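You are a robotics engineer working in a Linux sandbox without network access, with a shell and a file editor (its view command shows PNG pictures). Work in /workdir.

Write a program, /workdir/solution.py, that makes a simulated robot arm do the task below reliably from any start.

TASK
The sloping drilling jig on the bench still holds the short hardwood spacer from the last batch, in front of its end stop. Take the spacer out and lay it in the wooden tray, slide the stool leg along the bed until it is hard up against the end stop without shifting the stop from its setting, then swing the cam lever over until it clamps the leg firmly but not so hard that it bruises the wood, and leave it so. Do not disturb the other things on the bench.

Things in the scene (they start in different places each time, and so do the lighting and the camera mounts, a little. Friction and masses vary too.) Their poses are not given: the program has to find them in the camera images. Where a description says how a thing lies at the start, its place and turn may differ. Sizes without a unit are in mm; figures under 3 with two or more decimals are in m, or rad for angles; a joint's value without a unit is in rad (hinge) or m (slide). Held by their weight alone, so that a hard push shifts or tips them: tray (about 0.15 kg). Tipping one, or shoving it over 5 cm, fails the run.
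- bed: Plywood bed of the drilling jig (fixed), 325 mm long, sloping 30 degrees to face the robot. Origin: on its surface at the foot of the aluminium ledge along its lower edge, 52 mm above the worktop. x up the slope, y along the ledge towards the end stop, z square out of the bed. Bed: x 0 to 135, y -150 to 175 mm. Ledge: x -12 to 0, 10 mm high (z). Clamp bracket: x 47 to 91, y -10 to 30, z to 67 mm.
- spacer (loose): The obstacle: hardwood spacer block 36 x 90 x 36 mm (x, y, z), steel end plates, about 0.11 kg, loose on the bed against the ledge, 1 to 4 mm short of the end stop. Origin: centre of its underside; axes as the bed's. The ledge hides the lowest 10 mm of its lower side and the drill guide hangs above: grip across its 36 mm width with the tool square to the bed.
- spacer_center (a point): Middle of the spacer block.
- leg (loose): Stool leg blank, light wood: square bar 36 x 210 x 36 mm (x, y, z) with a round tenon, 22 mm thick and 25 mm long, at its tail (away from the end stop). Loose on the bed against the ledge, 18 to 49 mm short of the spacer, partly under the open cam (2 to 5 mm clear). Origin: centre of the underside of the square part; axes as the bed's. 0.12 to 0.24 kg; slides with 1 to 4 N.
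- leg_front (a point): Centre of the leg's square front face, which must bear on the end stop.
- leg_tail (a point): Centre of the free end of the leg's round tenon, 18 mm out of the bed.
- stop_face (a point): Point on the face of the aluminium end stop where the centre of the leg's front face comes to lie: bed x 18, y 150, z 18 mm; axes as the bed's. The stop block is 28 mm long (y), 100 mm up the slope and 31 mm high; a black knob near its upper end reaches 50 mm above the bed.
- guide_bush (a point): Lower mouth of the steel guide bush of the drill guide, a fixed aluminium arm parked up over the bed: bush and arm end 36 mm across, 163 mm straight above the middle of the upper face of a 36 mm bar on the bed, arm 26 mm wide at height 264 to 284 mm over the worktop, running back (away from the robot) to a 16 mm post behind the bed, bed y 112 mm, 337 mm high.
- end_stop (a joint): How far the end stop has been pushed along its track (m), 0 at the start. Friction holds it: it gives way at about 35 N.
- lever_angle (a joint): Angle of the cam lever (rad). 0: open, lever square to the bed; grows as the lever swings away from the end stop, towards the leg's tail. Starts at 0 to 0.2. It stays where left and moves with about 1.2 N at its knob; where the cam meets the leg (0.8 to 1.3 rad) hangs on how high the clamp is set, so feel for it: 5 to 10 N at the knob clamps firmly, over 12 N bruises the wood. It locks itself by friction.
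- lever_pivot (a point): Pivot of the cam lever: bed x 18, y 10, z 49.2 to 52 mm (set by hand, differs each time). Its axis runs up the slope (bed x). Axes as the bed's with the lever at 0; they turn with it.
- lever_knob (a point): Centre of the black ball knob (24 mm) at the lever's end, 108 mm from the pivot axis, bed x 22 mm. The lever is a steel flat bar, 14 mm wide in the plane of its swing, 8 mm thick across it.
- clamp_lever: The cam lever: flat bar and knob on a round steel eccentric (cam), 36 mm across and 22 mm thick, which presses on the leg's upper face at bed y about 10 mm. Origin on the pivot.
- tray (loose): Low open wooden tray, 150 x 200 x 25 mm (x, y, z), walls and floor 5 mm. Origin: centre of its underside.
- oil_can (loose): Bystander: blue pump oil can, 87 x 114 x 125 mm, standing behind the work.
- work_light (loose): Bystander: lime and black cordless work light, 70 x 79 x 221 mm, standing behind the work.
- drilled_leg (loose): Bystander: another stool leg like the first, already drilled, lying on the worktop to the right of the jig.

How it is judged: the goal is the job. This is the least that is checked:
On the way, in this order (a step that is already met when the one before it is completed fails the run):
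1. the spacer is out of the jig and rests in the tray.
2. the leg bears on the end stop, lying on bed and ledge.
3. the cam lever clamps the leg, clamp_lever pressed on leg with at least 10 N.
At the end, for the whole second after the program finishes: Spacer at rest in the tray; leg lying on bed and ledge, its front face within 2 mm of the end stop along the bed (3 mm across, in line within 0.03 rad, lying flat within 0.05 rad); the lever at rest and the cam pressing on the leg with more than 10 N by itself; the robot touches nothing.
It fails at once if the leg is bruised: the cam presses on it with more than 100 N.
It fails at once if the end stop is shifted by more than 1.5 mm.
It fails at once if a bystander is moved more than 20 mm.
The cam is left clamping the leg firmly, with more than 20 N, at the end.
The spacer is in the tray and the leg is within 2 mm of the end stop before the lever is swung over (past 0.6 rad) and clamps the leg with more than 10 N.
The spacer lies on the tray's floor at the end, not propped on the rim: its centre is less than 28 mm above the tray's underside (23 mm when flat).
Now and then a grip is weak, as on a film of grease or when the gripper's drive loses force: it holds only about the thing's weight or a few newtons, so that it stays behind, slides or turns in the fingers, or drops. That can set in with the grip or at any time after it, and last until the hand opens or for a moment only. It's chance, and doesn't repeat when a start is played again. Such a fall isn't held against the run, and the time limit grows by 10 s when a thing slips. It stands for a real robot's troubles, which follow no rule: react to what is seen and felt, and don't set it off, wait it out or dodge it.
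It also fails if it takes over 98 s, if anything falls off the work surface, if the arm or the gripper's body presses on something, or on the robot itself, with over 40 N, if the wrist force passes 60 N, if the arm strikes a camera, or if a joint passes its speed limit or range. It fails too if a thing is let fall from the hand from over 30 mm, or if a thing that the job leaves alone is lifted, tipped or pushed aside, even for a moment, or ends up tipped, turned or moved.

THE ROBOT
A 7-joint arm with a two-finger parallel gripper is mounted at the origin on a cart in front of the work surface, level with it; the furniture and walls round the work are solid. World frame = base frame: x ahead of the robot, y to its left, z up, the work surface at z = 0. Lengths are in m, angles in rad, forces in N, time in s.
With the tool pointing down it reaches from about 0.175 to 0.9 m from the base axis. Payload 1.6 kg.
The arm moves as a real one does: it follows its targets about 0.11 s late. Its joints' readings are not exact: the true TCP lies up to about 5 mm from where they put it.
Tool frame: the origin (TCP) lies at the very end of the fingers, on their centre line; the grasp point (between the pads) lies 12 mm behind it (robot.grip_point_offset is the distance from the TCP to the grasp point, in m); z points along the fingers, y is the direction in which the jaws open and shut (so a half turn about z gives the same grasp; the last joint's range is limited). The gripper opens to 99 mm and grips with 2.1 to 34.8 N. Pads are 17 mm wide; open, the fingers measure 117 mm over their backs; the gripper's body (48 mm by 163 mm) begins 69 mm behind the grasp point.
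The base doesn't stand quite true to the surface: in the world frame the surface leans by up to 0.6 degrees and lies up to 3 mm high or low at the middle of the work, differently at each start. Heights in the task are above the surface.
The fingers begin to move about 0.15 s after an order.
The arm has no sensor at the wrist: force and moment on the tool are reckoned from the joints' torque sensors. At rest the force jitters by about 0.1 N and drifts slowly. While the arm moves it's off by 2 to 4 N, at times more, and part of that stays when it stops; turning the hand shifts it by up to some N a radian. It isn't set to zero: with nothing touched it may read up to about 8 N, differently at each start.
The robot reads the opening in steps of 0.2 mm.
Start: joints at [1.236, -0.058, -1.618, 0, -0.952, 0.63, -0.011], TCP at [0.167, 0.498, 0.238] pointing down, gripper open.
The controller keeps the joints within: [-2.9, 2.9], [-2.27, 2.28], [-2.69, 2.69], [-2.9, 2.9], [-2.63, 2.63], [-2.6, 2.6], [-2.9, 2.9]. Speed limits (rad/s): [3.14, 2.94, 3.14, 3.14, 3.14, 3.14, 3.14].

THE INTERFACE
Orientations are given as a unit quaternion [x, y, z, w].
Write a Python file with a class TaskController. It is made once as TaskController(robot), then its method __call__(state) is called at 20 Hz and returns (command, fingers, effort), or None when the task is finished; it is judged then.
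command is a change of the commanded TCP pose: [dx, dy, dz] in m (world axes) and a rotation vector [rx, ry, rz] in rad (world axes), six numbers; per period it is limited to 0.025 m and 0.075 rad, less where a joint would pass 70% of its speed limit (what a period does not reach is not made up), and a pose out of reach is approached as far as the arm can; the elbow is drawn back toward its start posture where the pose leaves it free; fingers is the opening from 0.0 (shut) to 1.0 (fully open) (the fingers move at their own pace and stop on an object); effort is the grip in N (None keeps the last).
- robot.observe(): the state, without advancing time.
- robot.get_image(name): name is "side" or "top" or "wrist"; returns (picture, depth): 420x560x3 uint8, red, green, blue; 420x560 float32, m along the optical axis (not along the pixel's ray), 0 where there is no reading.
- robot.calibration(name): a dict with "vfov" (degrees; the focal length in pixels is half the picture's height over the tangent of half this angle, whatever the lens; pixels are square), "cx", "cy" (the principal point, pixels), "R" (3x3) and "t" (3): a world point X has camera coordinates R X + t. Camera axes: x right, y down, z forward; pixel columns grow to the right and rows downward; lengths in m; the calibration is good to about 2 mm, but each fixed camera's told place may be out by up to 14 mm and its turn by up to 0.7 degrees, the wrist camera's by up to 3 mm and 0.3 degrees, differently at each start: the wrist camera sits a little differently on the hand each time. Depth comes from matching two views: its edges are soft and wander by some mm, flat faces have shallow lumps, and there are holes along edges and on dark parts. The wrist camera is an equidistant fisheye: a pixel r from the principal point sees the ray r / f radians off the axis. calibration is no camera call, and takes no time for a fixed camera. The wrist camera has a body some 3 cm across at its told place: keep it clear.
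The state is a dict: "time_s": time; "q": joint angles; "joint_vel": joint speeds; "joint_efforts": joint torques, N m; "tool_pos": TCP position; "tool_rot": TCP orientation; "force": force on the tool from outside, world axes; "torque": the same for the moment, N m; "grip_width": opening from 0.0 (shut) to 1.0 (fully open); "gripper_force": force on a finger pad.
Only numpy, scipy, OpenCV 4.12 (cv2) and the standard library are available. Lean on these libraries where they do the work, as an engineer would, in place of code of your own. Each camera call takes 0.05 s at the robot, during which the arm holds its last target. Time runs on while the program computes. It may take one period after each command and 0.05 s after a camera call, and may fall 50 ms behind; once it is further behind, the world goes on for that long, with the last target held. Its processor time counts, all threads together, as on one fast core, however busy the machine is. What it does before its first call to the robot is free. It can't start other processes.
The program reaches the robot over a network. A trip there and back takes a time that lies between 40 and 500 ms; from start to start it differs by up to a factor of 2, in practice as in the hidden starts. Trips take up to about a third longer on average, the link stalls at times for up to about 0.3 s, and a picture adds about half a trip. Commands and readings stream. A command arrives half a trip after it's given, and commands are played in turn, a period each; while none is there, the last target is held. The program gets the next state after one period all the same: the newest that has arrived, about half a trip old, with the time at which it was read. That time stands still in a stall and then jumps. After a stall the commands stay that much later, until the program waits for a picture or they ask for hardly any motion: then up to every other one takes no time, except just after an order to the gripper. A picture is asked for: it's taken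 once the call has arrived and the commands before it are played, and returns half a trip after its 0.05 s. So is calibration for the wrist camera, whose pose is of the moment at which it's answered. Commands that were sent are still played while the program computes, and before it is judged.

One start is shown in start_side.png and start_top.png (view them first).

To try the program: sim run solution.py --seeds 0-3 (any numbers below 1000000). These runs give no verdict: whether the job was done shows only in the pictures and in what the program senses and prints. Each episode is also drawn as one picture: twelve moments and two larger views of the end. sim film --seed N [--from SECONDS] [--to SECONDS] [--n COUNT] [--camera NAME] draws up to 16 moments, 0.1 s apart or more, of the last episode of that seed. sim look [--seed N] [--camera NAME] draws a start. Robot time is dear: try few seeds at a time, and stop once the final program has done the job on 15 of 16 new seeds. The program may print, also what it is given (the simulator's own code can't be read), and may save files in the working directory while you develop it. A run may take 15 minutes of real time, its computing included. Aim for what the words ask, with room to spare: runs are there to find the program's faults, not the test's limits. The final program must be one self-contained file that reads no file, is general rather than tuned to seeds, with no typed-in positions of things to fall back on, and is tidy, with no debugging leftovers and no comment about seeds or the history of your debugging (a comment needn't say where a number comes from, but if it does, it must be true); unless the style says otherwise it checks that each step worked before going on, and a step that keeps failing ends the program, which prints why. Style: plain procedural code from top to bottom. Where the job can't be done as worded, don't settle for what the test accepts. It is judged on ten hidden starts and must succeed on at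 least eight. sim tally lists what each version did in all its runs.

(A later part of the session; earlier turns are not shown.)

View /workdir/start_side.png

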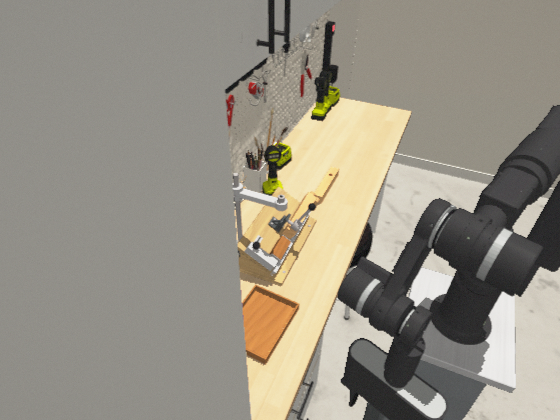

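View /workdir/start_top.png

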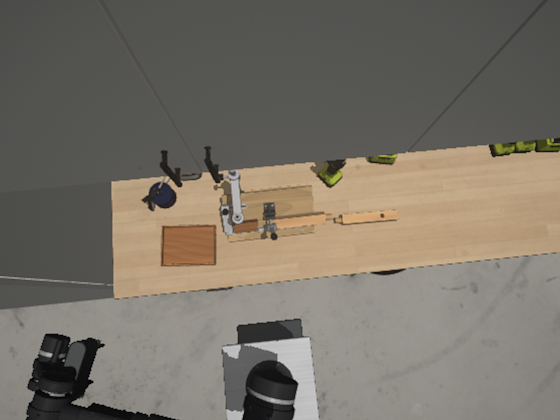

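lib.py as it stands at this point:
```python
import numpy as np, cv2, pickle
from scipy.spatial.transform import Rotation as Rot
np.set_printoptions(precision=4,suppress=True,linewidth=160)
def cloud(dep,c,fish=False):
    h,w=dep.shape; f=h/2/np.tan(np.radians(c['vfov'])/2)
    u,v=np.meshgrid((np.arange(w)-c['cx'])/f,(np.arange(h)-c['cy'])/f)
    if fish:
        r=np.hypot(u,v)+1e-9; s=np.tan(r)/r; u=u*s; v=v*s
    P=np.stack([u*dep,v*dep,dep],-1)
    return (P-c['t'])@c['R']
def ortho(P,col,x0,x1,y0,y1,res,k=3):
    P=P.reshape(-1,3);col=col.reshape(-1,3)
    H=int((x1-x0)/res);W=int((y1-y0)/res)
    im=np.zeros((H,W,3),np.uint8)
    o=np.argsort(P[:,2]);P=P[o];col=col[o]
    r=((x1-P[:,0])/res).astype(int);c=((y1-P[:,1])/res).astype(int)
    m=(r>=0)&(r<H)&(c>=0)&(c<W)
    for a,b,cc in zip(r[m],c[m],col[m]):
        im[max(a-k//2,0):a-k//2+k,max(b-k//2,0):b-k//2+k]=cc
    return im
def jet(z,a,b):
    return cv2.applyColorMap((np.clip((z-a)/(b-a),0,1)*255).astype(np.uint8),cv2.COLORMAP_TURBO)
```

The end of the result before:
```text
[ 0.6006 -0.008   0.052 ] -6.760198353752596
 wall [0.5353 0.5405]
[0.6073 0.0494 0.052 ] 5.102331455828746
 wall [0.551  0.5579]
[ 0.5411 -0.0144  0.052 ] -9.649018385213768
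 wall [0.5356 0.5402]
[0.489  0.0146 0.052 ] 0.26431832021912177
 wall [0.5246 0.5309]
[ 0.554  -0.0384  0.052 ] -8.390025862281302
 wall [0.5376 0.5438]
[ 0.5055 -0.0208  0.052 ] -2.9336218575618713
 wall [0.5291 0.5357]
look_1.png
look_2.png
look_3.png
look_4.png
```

```bash
cd /workdir; cat > fw.py <<'E'
class A: pass
arm=A(); LOG=[]; PICS={}
def step(p,R):
    d=np.r_[p-arm.p,Rot.from_matrix(R@arm.R.T).as_rotvec()]
    arm.p,arm.R=p,R
    arm.s=yield (d,arm.f,arm.e)
    LOG.append(dict(arm.s,cp=p,cR=R,tag=arm.tag))
def hold(t):
    for _ in range(int(round(t*20))): yield from step(arm.p,arm.R)
def move(p,R=None,v=.25,w=.8,lin=False):
    R=arm.R if R is None else R
    p0,R0=arm.p,arm.R;p=np.array(p,float)
    rv=Rot.from_matrix(R@R0.T).as_rotvec();L=np.linalg.norm(p-p0)
    n=int(np.ceil(20*max(L/v,np.linalg.norm(rv)/w,2.5*L**.5,.1)))
    for i in range(1,n+1):
        s=i/n
        if not lin: s=s*s*(3-2*s)
        yield from step(p0+s*(p-p0),Rot.from_rotvec(s*rv).as_matrix()@R0)
def pic(name,cams):
    yield from hold(.4)
    for c in cams:
        PICS[name,c]=arm.r.get_image(c)+(arm.r.calibration(c),arm.r.observe())
    s=arm.r.observe()
    print(name,s['time_s'],'q',s['q'],'err',(s['tool_pos']-arm.p)*1e3,(Rot.from_quat(s['tool_rot'])*Rot.from_matrix(arm.R.T)).as_rotvec())
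class TaskController:
    def __init__(s,r): arm.r=r; s.g=None
    def __call__(s,st):
        try:
            if s.g is None:
                arm.s=st;arm.p=st['tool_pos'].copy();arm.R=Rot.from_quat(st['tool_rot']).as_matrix();arm.f=1.;arm.e=20.;arm.tag=''
                s.g=main();return next(s.g)
            return s.g.send(st)
        except StopIteration:
            k='%d'%(abs(arm.r.calibration('top')['t'][0])*1e6);print('saved',k)
            pickle.dump((LOG,PICS),open('/workdir/data/%s_%s.pkl'%(NAME,k),'wb'))
SQ=np.array([[0,-1,0],[-1,0,0],[0,0,-1.]])
E
cat > m1.py <<'E'
NAME='p1'
def main():
    yield from pic('start',['top','wrist'])
    im,dep,c,_=PICS['start','top'];o,R,yaw=coarse(cloud(dep,c));PICS['jig']=(o,R)
    p0,R0=arm.p,arm.R
    cs=arm.r.calibration('side');C=-cs['R'].T@cs['t']
    mid=np.array([.17,.50,.40]);ray=(mid-C)/np.linalg.norm(mid-C)
    z=np.array([0,0,-1.]);z-=ray*(z@ray);z/=np.linalg.norm(z)
    R1=np.c_[ray,np.cross(z,ray),z]
    yield from move(mid+.1*z,R1)
    yield from pic('face',['side','top','wrist'])
    arm.f=0;yield from hold(1.5)
    yield from pic('facec',['side','top','wrist'])
    yield from move(arm.p,R1@Rot.from_rotvec([0,0,np.pi/2]).as_matrix())
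    yield from pic('edge',['side','top'])
    arm.f=1
    yield from move(p0,R0)
    yield from move([.30,.30,.28],Rot.from_rotvec([0,-.2,0]).as_matrix()@SQ)
    yield from move(o+R@[-.02,-.02,.21],R@SQ)
    yield from pic('v1',['wrist','side','top'])
    yield from move(o+R@[-.06,.10,.21],R@SQ)
    yield from move(o+R@[-.05,.10,.09],R@SQ)
    yield from pic('v2',['wrist','side','top'])
    yield from move(o+R@[-.06,.10,.21],R@SQ)
    yield from move(o+R@[-.0,-.22,.21],R@SQ)
    yield from move(o+R@[-.0,-.25,.09],R@SQ)
    yield from pic('v3',['wrist','side','top'])
E
cat base.py fw.py m1.py > probe1.py; sim run probe1.py --seeds 3
```

```text
seed 3: ran (23.82 s, 0.12 s of it while the program computed)
  peaks (forces smoothed over 0.04 s; joint_speed as a share of its limit): {'wrist_N': 0.94, 'joint_speed': 0.7}
  printed:
    start 0.9 q [ 1.2357 -0.0572 -1.6177  0.0001 -0.9519  0.6298 -0.0113] err [-0.0022  0.0034  0.0081] [0. 0. 0.]
    face 3.4833 q [ 0.9252 -0.6126 -2.197   0.7795 -0.6836  0.0978 -0.9568] err [-0.0113  0.1362  0.18  ] [ 0.0005 -0.      0.0001]
    facec 6.1583 q [ 0.925  -0.6126 -2.1969  0.7797 -0.6841  0.0973 -0.957 ] err [0.0372 0.1074 0.1964] [ 0.0006  0.     -0.    ]
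    edge 9.0417 q [ 0.9043 -0.5884 -2.17    0.7909 -0.7836  0.014   0.5966] err [0.0558 0.1191 0.3712] [ 0.0001 -0.0003 -0.0006]
    v1 14.9667 q [-0.1033 -1.0487 -2.3425  0.0606 -1.1803  0.1471 -1.6866] err [0.1573 0.1388 0.2645] [ 0.0005 -0.0003  0.0005]
    v2 17.9583 q [ 0.5021 -0.7753 -2.48   -0.2851 -0.9472  0.037  -0.9783] err [0.0647 0.1642 0.2399] [ 0.0007 -0.0001  0.0004]
    v3 22.3833 q [-0.7979 -0.3959 -2.2098  0.4468 -0.8327  0.1648 -2.5648] err [0.0524 0.9625 0.2937] [ 0.0003 -0.0001  0.0007]
    saved 63904
seed 3 drawn, picture: /workdir/pics/film_7_3.png
1 run
```

```bash
cd /workdir; cat > v2.py <<'E'
from lib import *
LOG,PICS=pickle.load(open('data/p1_63904.pkl','rb'))
g=lambda im:(255*(im[...,::-1]/255.)**.6).astype(np.uint8)
cv2.imwrite('a.png',np.vstack([np.hstack([g(PICS[n,c][0]) for n in ns]) for ns,c in [(('face','facec','edge'),'side'),(('v1','v2','v3'),'side'),(('v1','v2','v3'),'top')]]))
cv2.imwrite('b.png',np.vstack([np.hstack([PICS[n,'wrist'][0][...,::-1] for n in ('v1','v2','v3')]),np.hstack([jet(PICS[n,'wrist'][1],0,.5) for n in ('v1','v2','v3')]),np.hstack([g(PICS['face','wrist'][0]),g(PICS['facec','wrist'][0]),jet(PICS['facec','wrist'][1],0,.3)])]))
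E
python3 v2.py
```

View /workdir/a.png

View /workdir/b.png

View /workdir/pics/film_7_3.png

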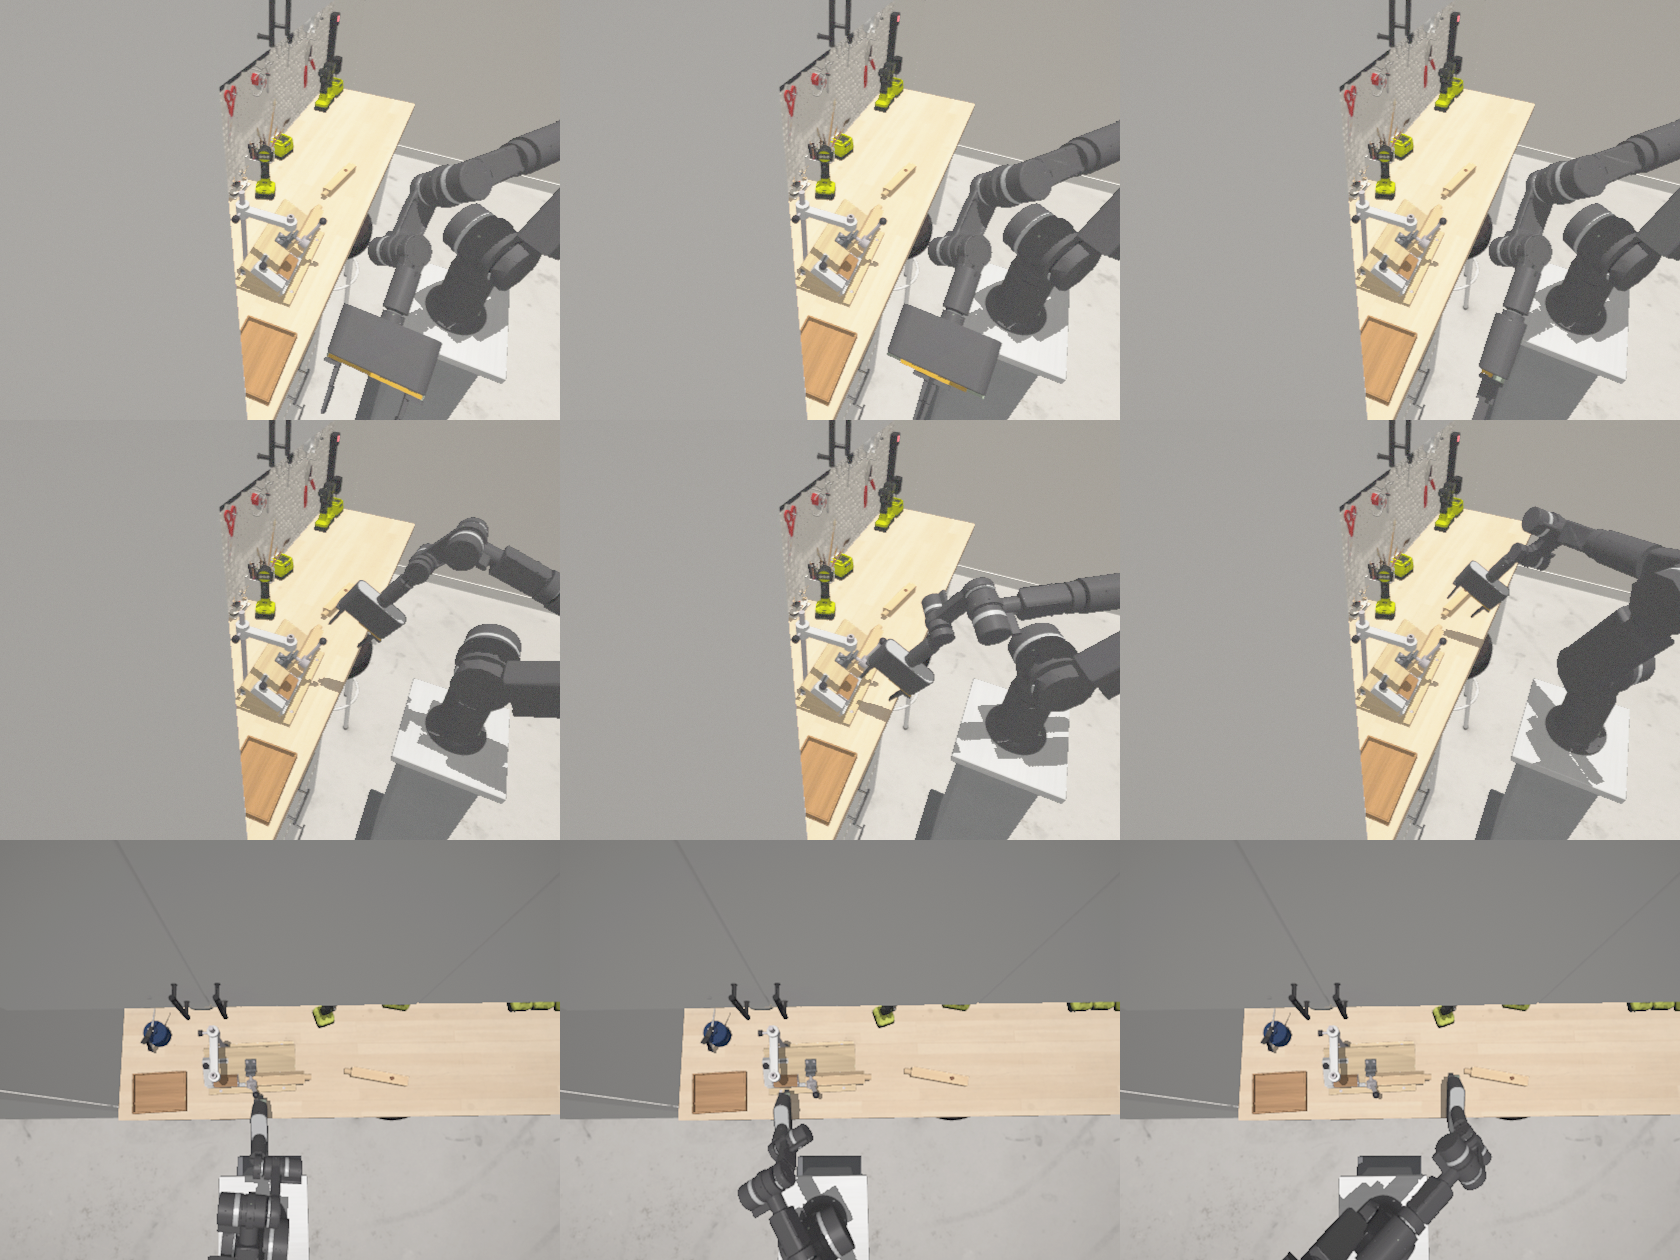

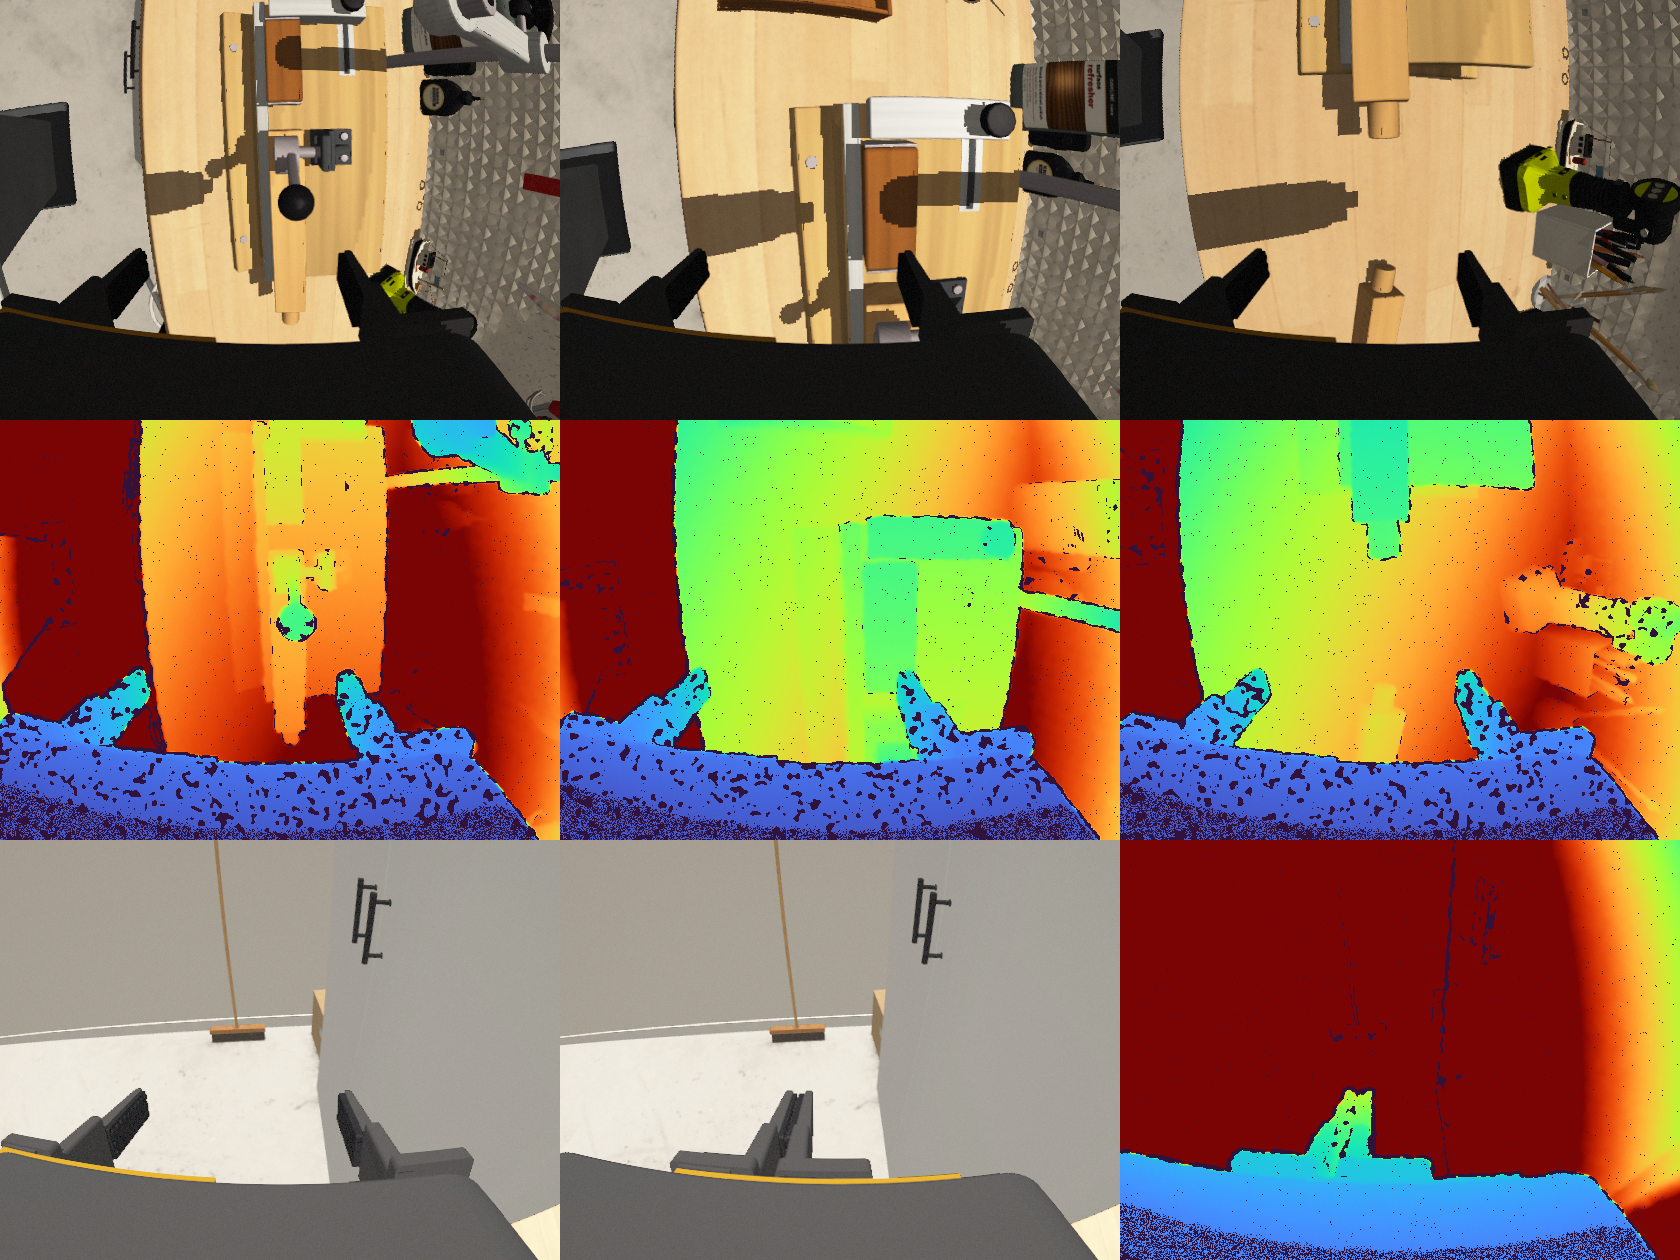

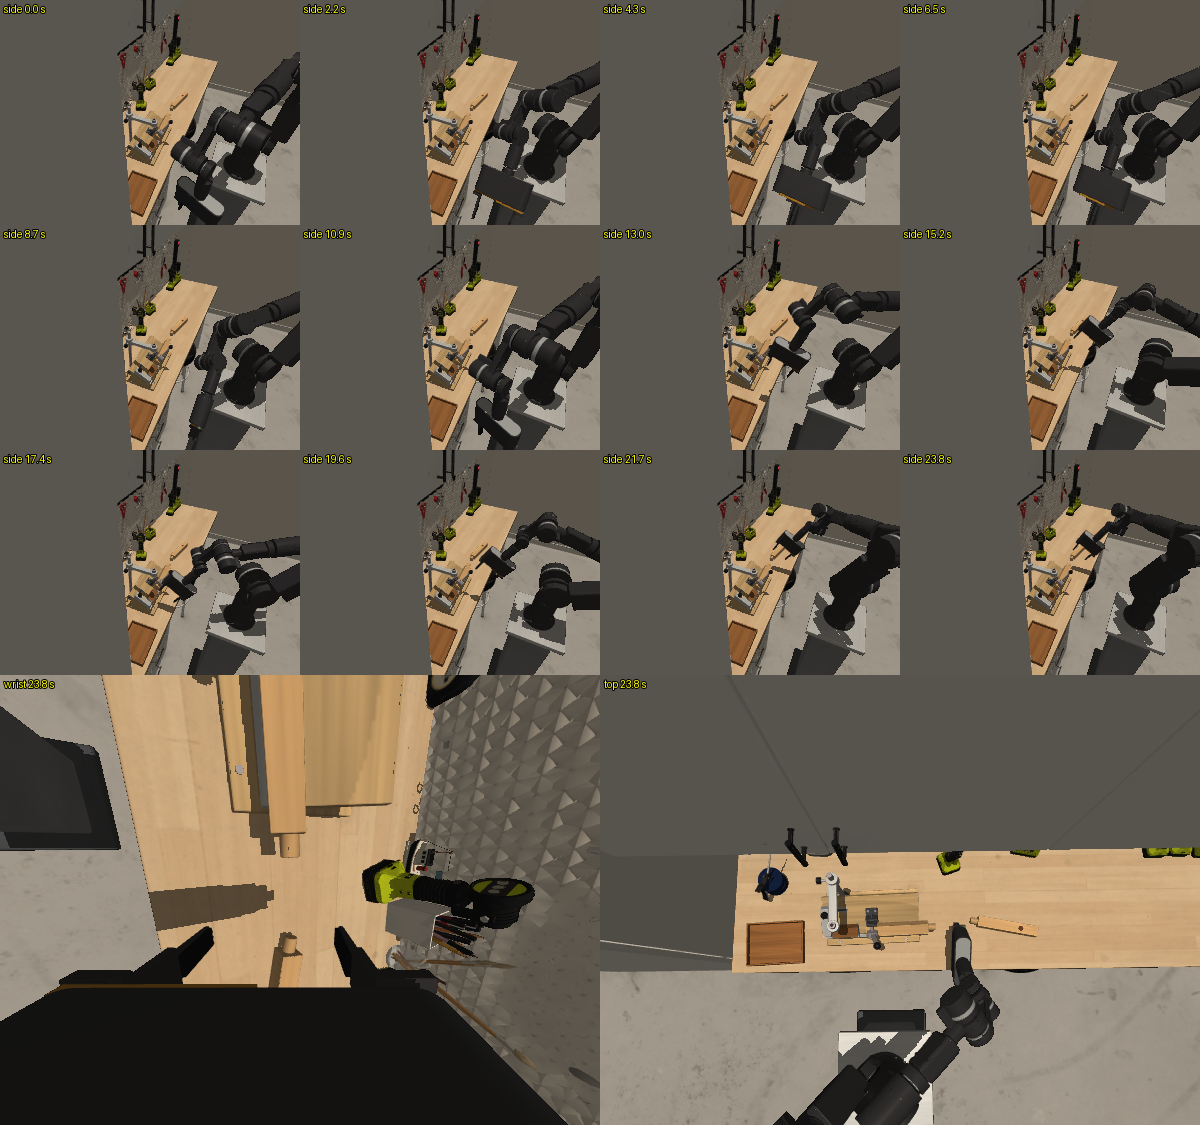

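```bash
cd /workdir; cat > kin.py <<'E'
from lib import *
from scipy.optimize import least_squares
import itertools
LOG,PICS=pickle.load(open('data/p1_63904.pkl','rb'))
Q=np.array([l['q'] for l in LOG]);P=np.array([l['tool_pos'] for l in LOG]);R=Rot.from_quat([l['tool_rot'] for l in LOG])
ax0=np.array([[0,0,1],[0,1,0],[0,1,0],[0,0,1],[0,1,0],[0,1,0],[0,0,1.]])
best=[]
for sg in itertools.product([1,-1],repeat=7):
    ax=ax0*np.array(sg)[:,None];r=Rot.identity(len(Q))
    for j in range(7): r=r*Rot.from_rotvec(Q[:,j:j+1]*ax[j])
    e=r.inv()*R;best.append(((e*e.mean().inv()).magnitude().mean(),sg,e.mean().as_rotvec()))
best.sort(key=lambda b:b[0]);print(best[:2])
ax=ax0*np.array(best[0][1])[:,None];r=Rot.identity(len(Q));A=[r.as_matrix()]
for j in range(7): r=r*Rot.from_rotvec(Q[:,j:j+1]*ax[j]);A.append(r.as_matrix())
A=np.concatenate(A,2).reshape(-1,24)
x,*_=np.linalg.lstsq(A,P.ravel(),rcond=1e-6);print(x.reshape(8,3),np.abs(A@x-P.ravel()).max())
pickle.dump((ax,x.reshape(8,3),best[0][2]),open('data/kin.pkl','wb'))
# gripper
ims=[]
for names,c in [(('face','facec','edge','v1','v2'),'side'),(('facec',),'wrist'),(('face',),'wrist')]:
    Ps=[];Cs=[]
    for n in names:
        im,dep,cal,s=PICS[n,c];X=cloud(dep,cal,c=='wrist')[dep>0]
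        X=(X-s['tool_pos'])@Rot.from_quat(s['tool_rot']).as_matrix()
        m=(abs(X[:,:2]).max(1)<.11)&(X[:,2]>-.28)&(X[:,2]<.02);Ps.append(X[m])
    X=np.vstack(Ps)
    if c=='wrist':
        for z in np.arange(0.004,-.06,-.004):
            m=(abs(X[:,2]-z)<.002)
            if m.sum()>3: print(names,round(z,3),np.percentile(X[m,0],[2,30,50,98])*1e3,np.percentile(X[m,1],[2,50,98])*1e3)
    a=ortho(X[:,[2,1,0]]*[-1,1,-1],jet(X[:,0:1],-.03,.03),-.02,.28,-.1,.1,.0005,2)
    b=ortho(X[:,[2,0,1]]*[-1,1,1],jet(X[:,1:2],-.08,.08),-.02,.28,-.04,.04,.0005,2)
    ab=np.hstack([a,b]);ab[::40]=90;ab[:,::40]=90
    ims.append(ab)
cv2.imwrite('a.png',np.hstack(ims))
o,Rb=PICS['jig'];ims=[]
for n in ('v1','v2','v3'):
    im,dep,cal,s=PICS[n,'wrist'];X=(cloud(dep,cal,True)[dep>0]-o)@Rb;C=im[dep>0][:,::-1]
    m=(abs(X[:,1])<.27)&(X[:,0]>-.08)&(X[:,0]<.2);X=X[m];C=np.maximum(C[m],50)
    a=ortho(X,C,-.08,.2,-.28,.2,.0008,2);b=ortho(X[:,[2,1,0]]*[1,1,-1],C,-.04,.24,-.28,.2,.0008,1);c=ortho(X[:,[2,0,1]]*[1,-1,-1],C,-.04,.24,-.28,.2,.0008,1)
    for i in (a,b,c): i[::50]=90;i[:,::50]=90
    ims.append(np.vstack([a,b,c]))
cv2.imwrite('b.png',np.hstack(ims))
g=lambda im:(255*(im[...,::-1]/255.)**.5).astype(np.uint8)
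cv2.imwrite('c.png',cv2.resize(np.hstack([g(PICS['face','wrist'][0])[235:350,50:170],g(PICS['facec','wrist'][0])[235:350,170:290],g(PICS['face','wrist'][0])[235:350,310:420]]),None,fx=4.5,fy=4.5,interpolation=cv2.INTER_CUBIC))
E
python3 kin.py
```

View /workdir/a.png

View /workdir/b.png

View /workdir/c.png

```text
[(np.float64(5.312229150873413e-16), (1, 1, -1, 1, -1, 1, 1), array([-0., -0.,  0.])), (np.float64(0.2134774951399937), (1, -1, 1, -1, -1, 1, -1), array([ 0.0257,  3.0903, -0.1516]))]
[[ 0.     -0.      0.1395]
 [ 0.      0.0045  0.1395]
 [-0.      0.0045  0.3605]
 [ 0.      0.0045  0.2339]
 [-0.     -0.0025  0.2339]
 [ 0.     -0.0025  0.1323]
 [ 0.     -0.0025  0.1492]
 [ 0.     -0.      0.1492]] 1.9984014443252818e-15
('facec',) 0.004 [-6.7295 -5.0125 -4.8131 38.8904] [-43.5618   0.4976   7.4083]
('facec',) 0.0 [-8.4829 -7.8527 -6.4647 24.7653] [-5.9035  5.2729 31.9083]
('facec',) -0.004 [-9.9433 -9.1324 -8.7246 -5.5272] [-6.2061 -0.336   7.0479]
('facec',) -0.008 [-10.041   -9.1756  -8.8464   4.2403] [-6.4905 -0.1551 13.4478]
('facec',) -0.012 [-9.5152 -8.8742 -8.6662  8.7036] [-6.8951 -0.187   8.9438]
('facec',) -0.016 [-9.3295 -8.8077 -8.6011 -2.9029] [-7.039  -0.8276  9.0845]
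('facec',) -0.02 [-9.369  -8.9324 -8.7856 -7.1159] [-7.4804 -1.0925  7.6335]
('facec',) -0.024 [-9.6135 -9.025  -8.6669 13.8385] [-7.9626  0.5553 13.4097]
('facec',) -0.028 [-9.6137 -8.9554 -8.6118 -2.8773] [-8.054  -1.0635  8.4983]
('facec',) -0.032 [-9.6364 -8.8578 -8.6438 10.6658] [-8.2381 -1.3567 39.4684]
('facec',) -0.036 [-10.1358  -9.1829  -8.9362   8.3877] [-8.8258 -0.1975 21.9998]
('facec',) -0.04 [-11.822   -9.2709  -8.7909   6.1095] [-30.7775   0.869   21.9715]
('facec',) -0.044 [-13.6433  -8.8645  -7.5557   2.8898] [-26.9572   1.2668  18.1467]
('facec',) -0.048 [-14.6571 -14.1326 -13.58     9.3674] [-51.8821   2.4956  13.9533]
('facec',) -0.052 [-14.9742 -14.3577 -13.8215   8.3672] [-18.0369   2.4578  75.9479]
('facec',) -0.056 [-14.8187 -14.0824 -13.6839   5.3907] [-54.9458   2.289   34.6578]
('face',) 0.004 [-5.606  -3.1453  1.3629 44.669 ] [-58.3212  53.6387  65.6054]
('face',) 0.0 [-6.4174 -1.2829  3.3922 41.8551] [-63.1325  51.6902  85.2616]
('face',) -0.004 [-8.4961 -6.8411 -2.5288 16.9537] [-60.9049   0.0598  66.2403]
('face',) -0.008 [-9.1016 -8.2144 -3.373  28.1246] [-57.6095  49.5544  69.5284]
('face',) -0.012 [-9.225  -7.5627 -5.6207 30.3507] [-58.6198 -48.9331  71.8232]
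('face',) -0.016 [-9.2995 -8.2606 -6.3048 20.7933] [-57.6862  49.2431  66.4616]
('face',) -0.02 [-9.2856 -8.2713 -5.9929 10.8273] [-56.6078  49.5764  65.6647]
('face',) -0.024 [-9.3119 -8.2854 -6.6777 12.5224] [-57.5342  49.3419  64.2229]
('face',) -0.028 [-9.3235 -8.3148 -6.4281 10.4323] [-58.2842 -49.5174  57.9414]
('face',) -0.032 [-9.4061 -8.3636 -6.4173 14.1234] [-58.0534  48.8729  61.4543]
('face',) -0.036 [-9.2924 -8.2387 -6.0563 11.9158] [-56.3719  48.9195  58.293 ]
('face',) -0.04 [-10.0109  -6.9644  -3.1184  11.9412] [-59.7609  48.9919  58.8059]
('face',) -0.044 [-11.9175  -6.6474  -3.7722   7.9328] [-56.4123 -49.3841  55.2526]
('face',) -0.048 [-13.8849 -10.034   -5.8636   8.08  ] [-57.5865  51.3143  67.2911]
('face',) -0.052 [-14.3037 -12.0131  -7.4098   6.8497] [-59.5489  50.9681  58.0641]
('face',) -0.056 [-14.442  -12.459   -7.8686   4.0498] [-69.9838  10.3612  57.4363]
```

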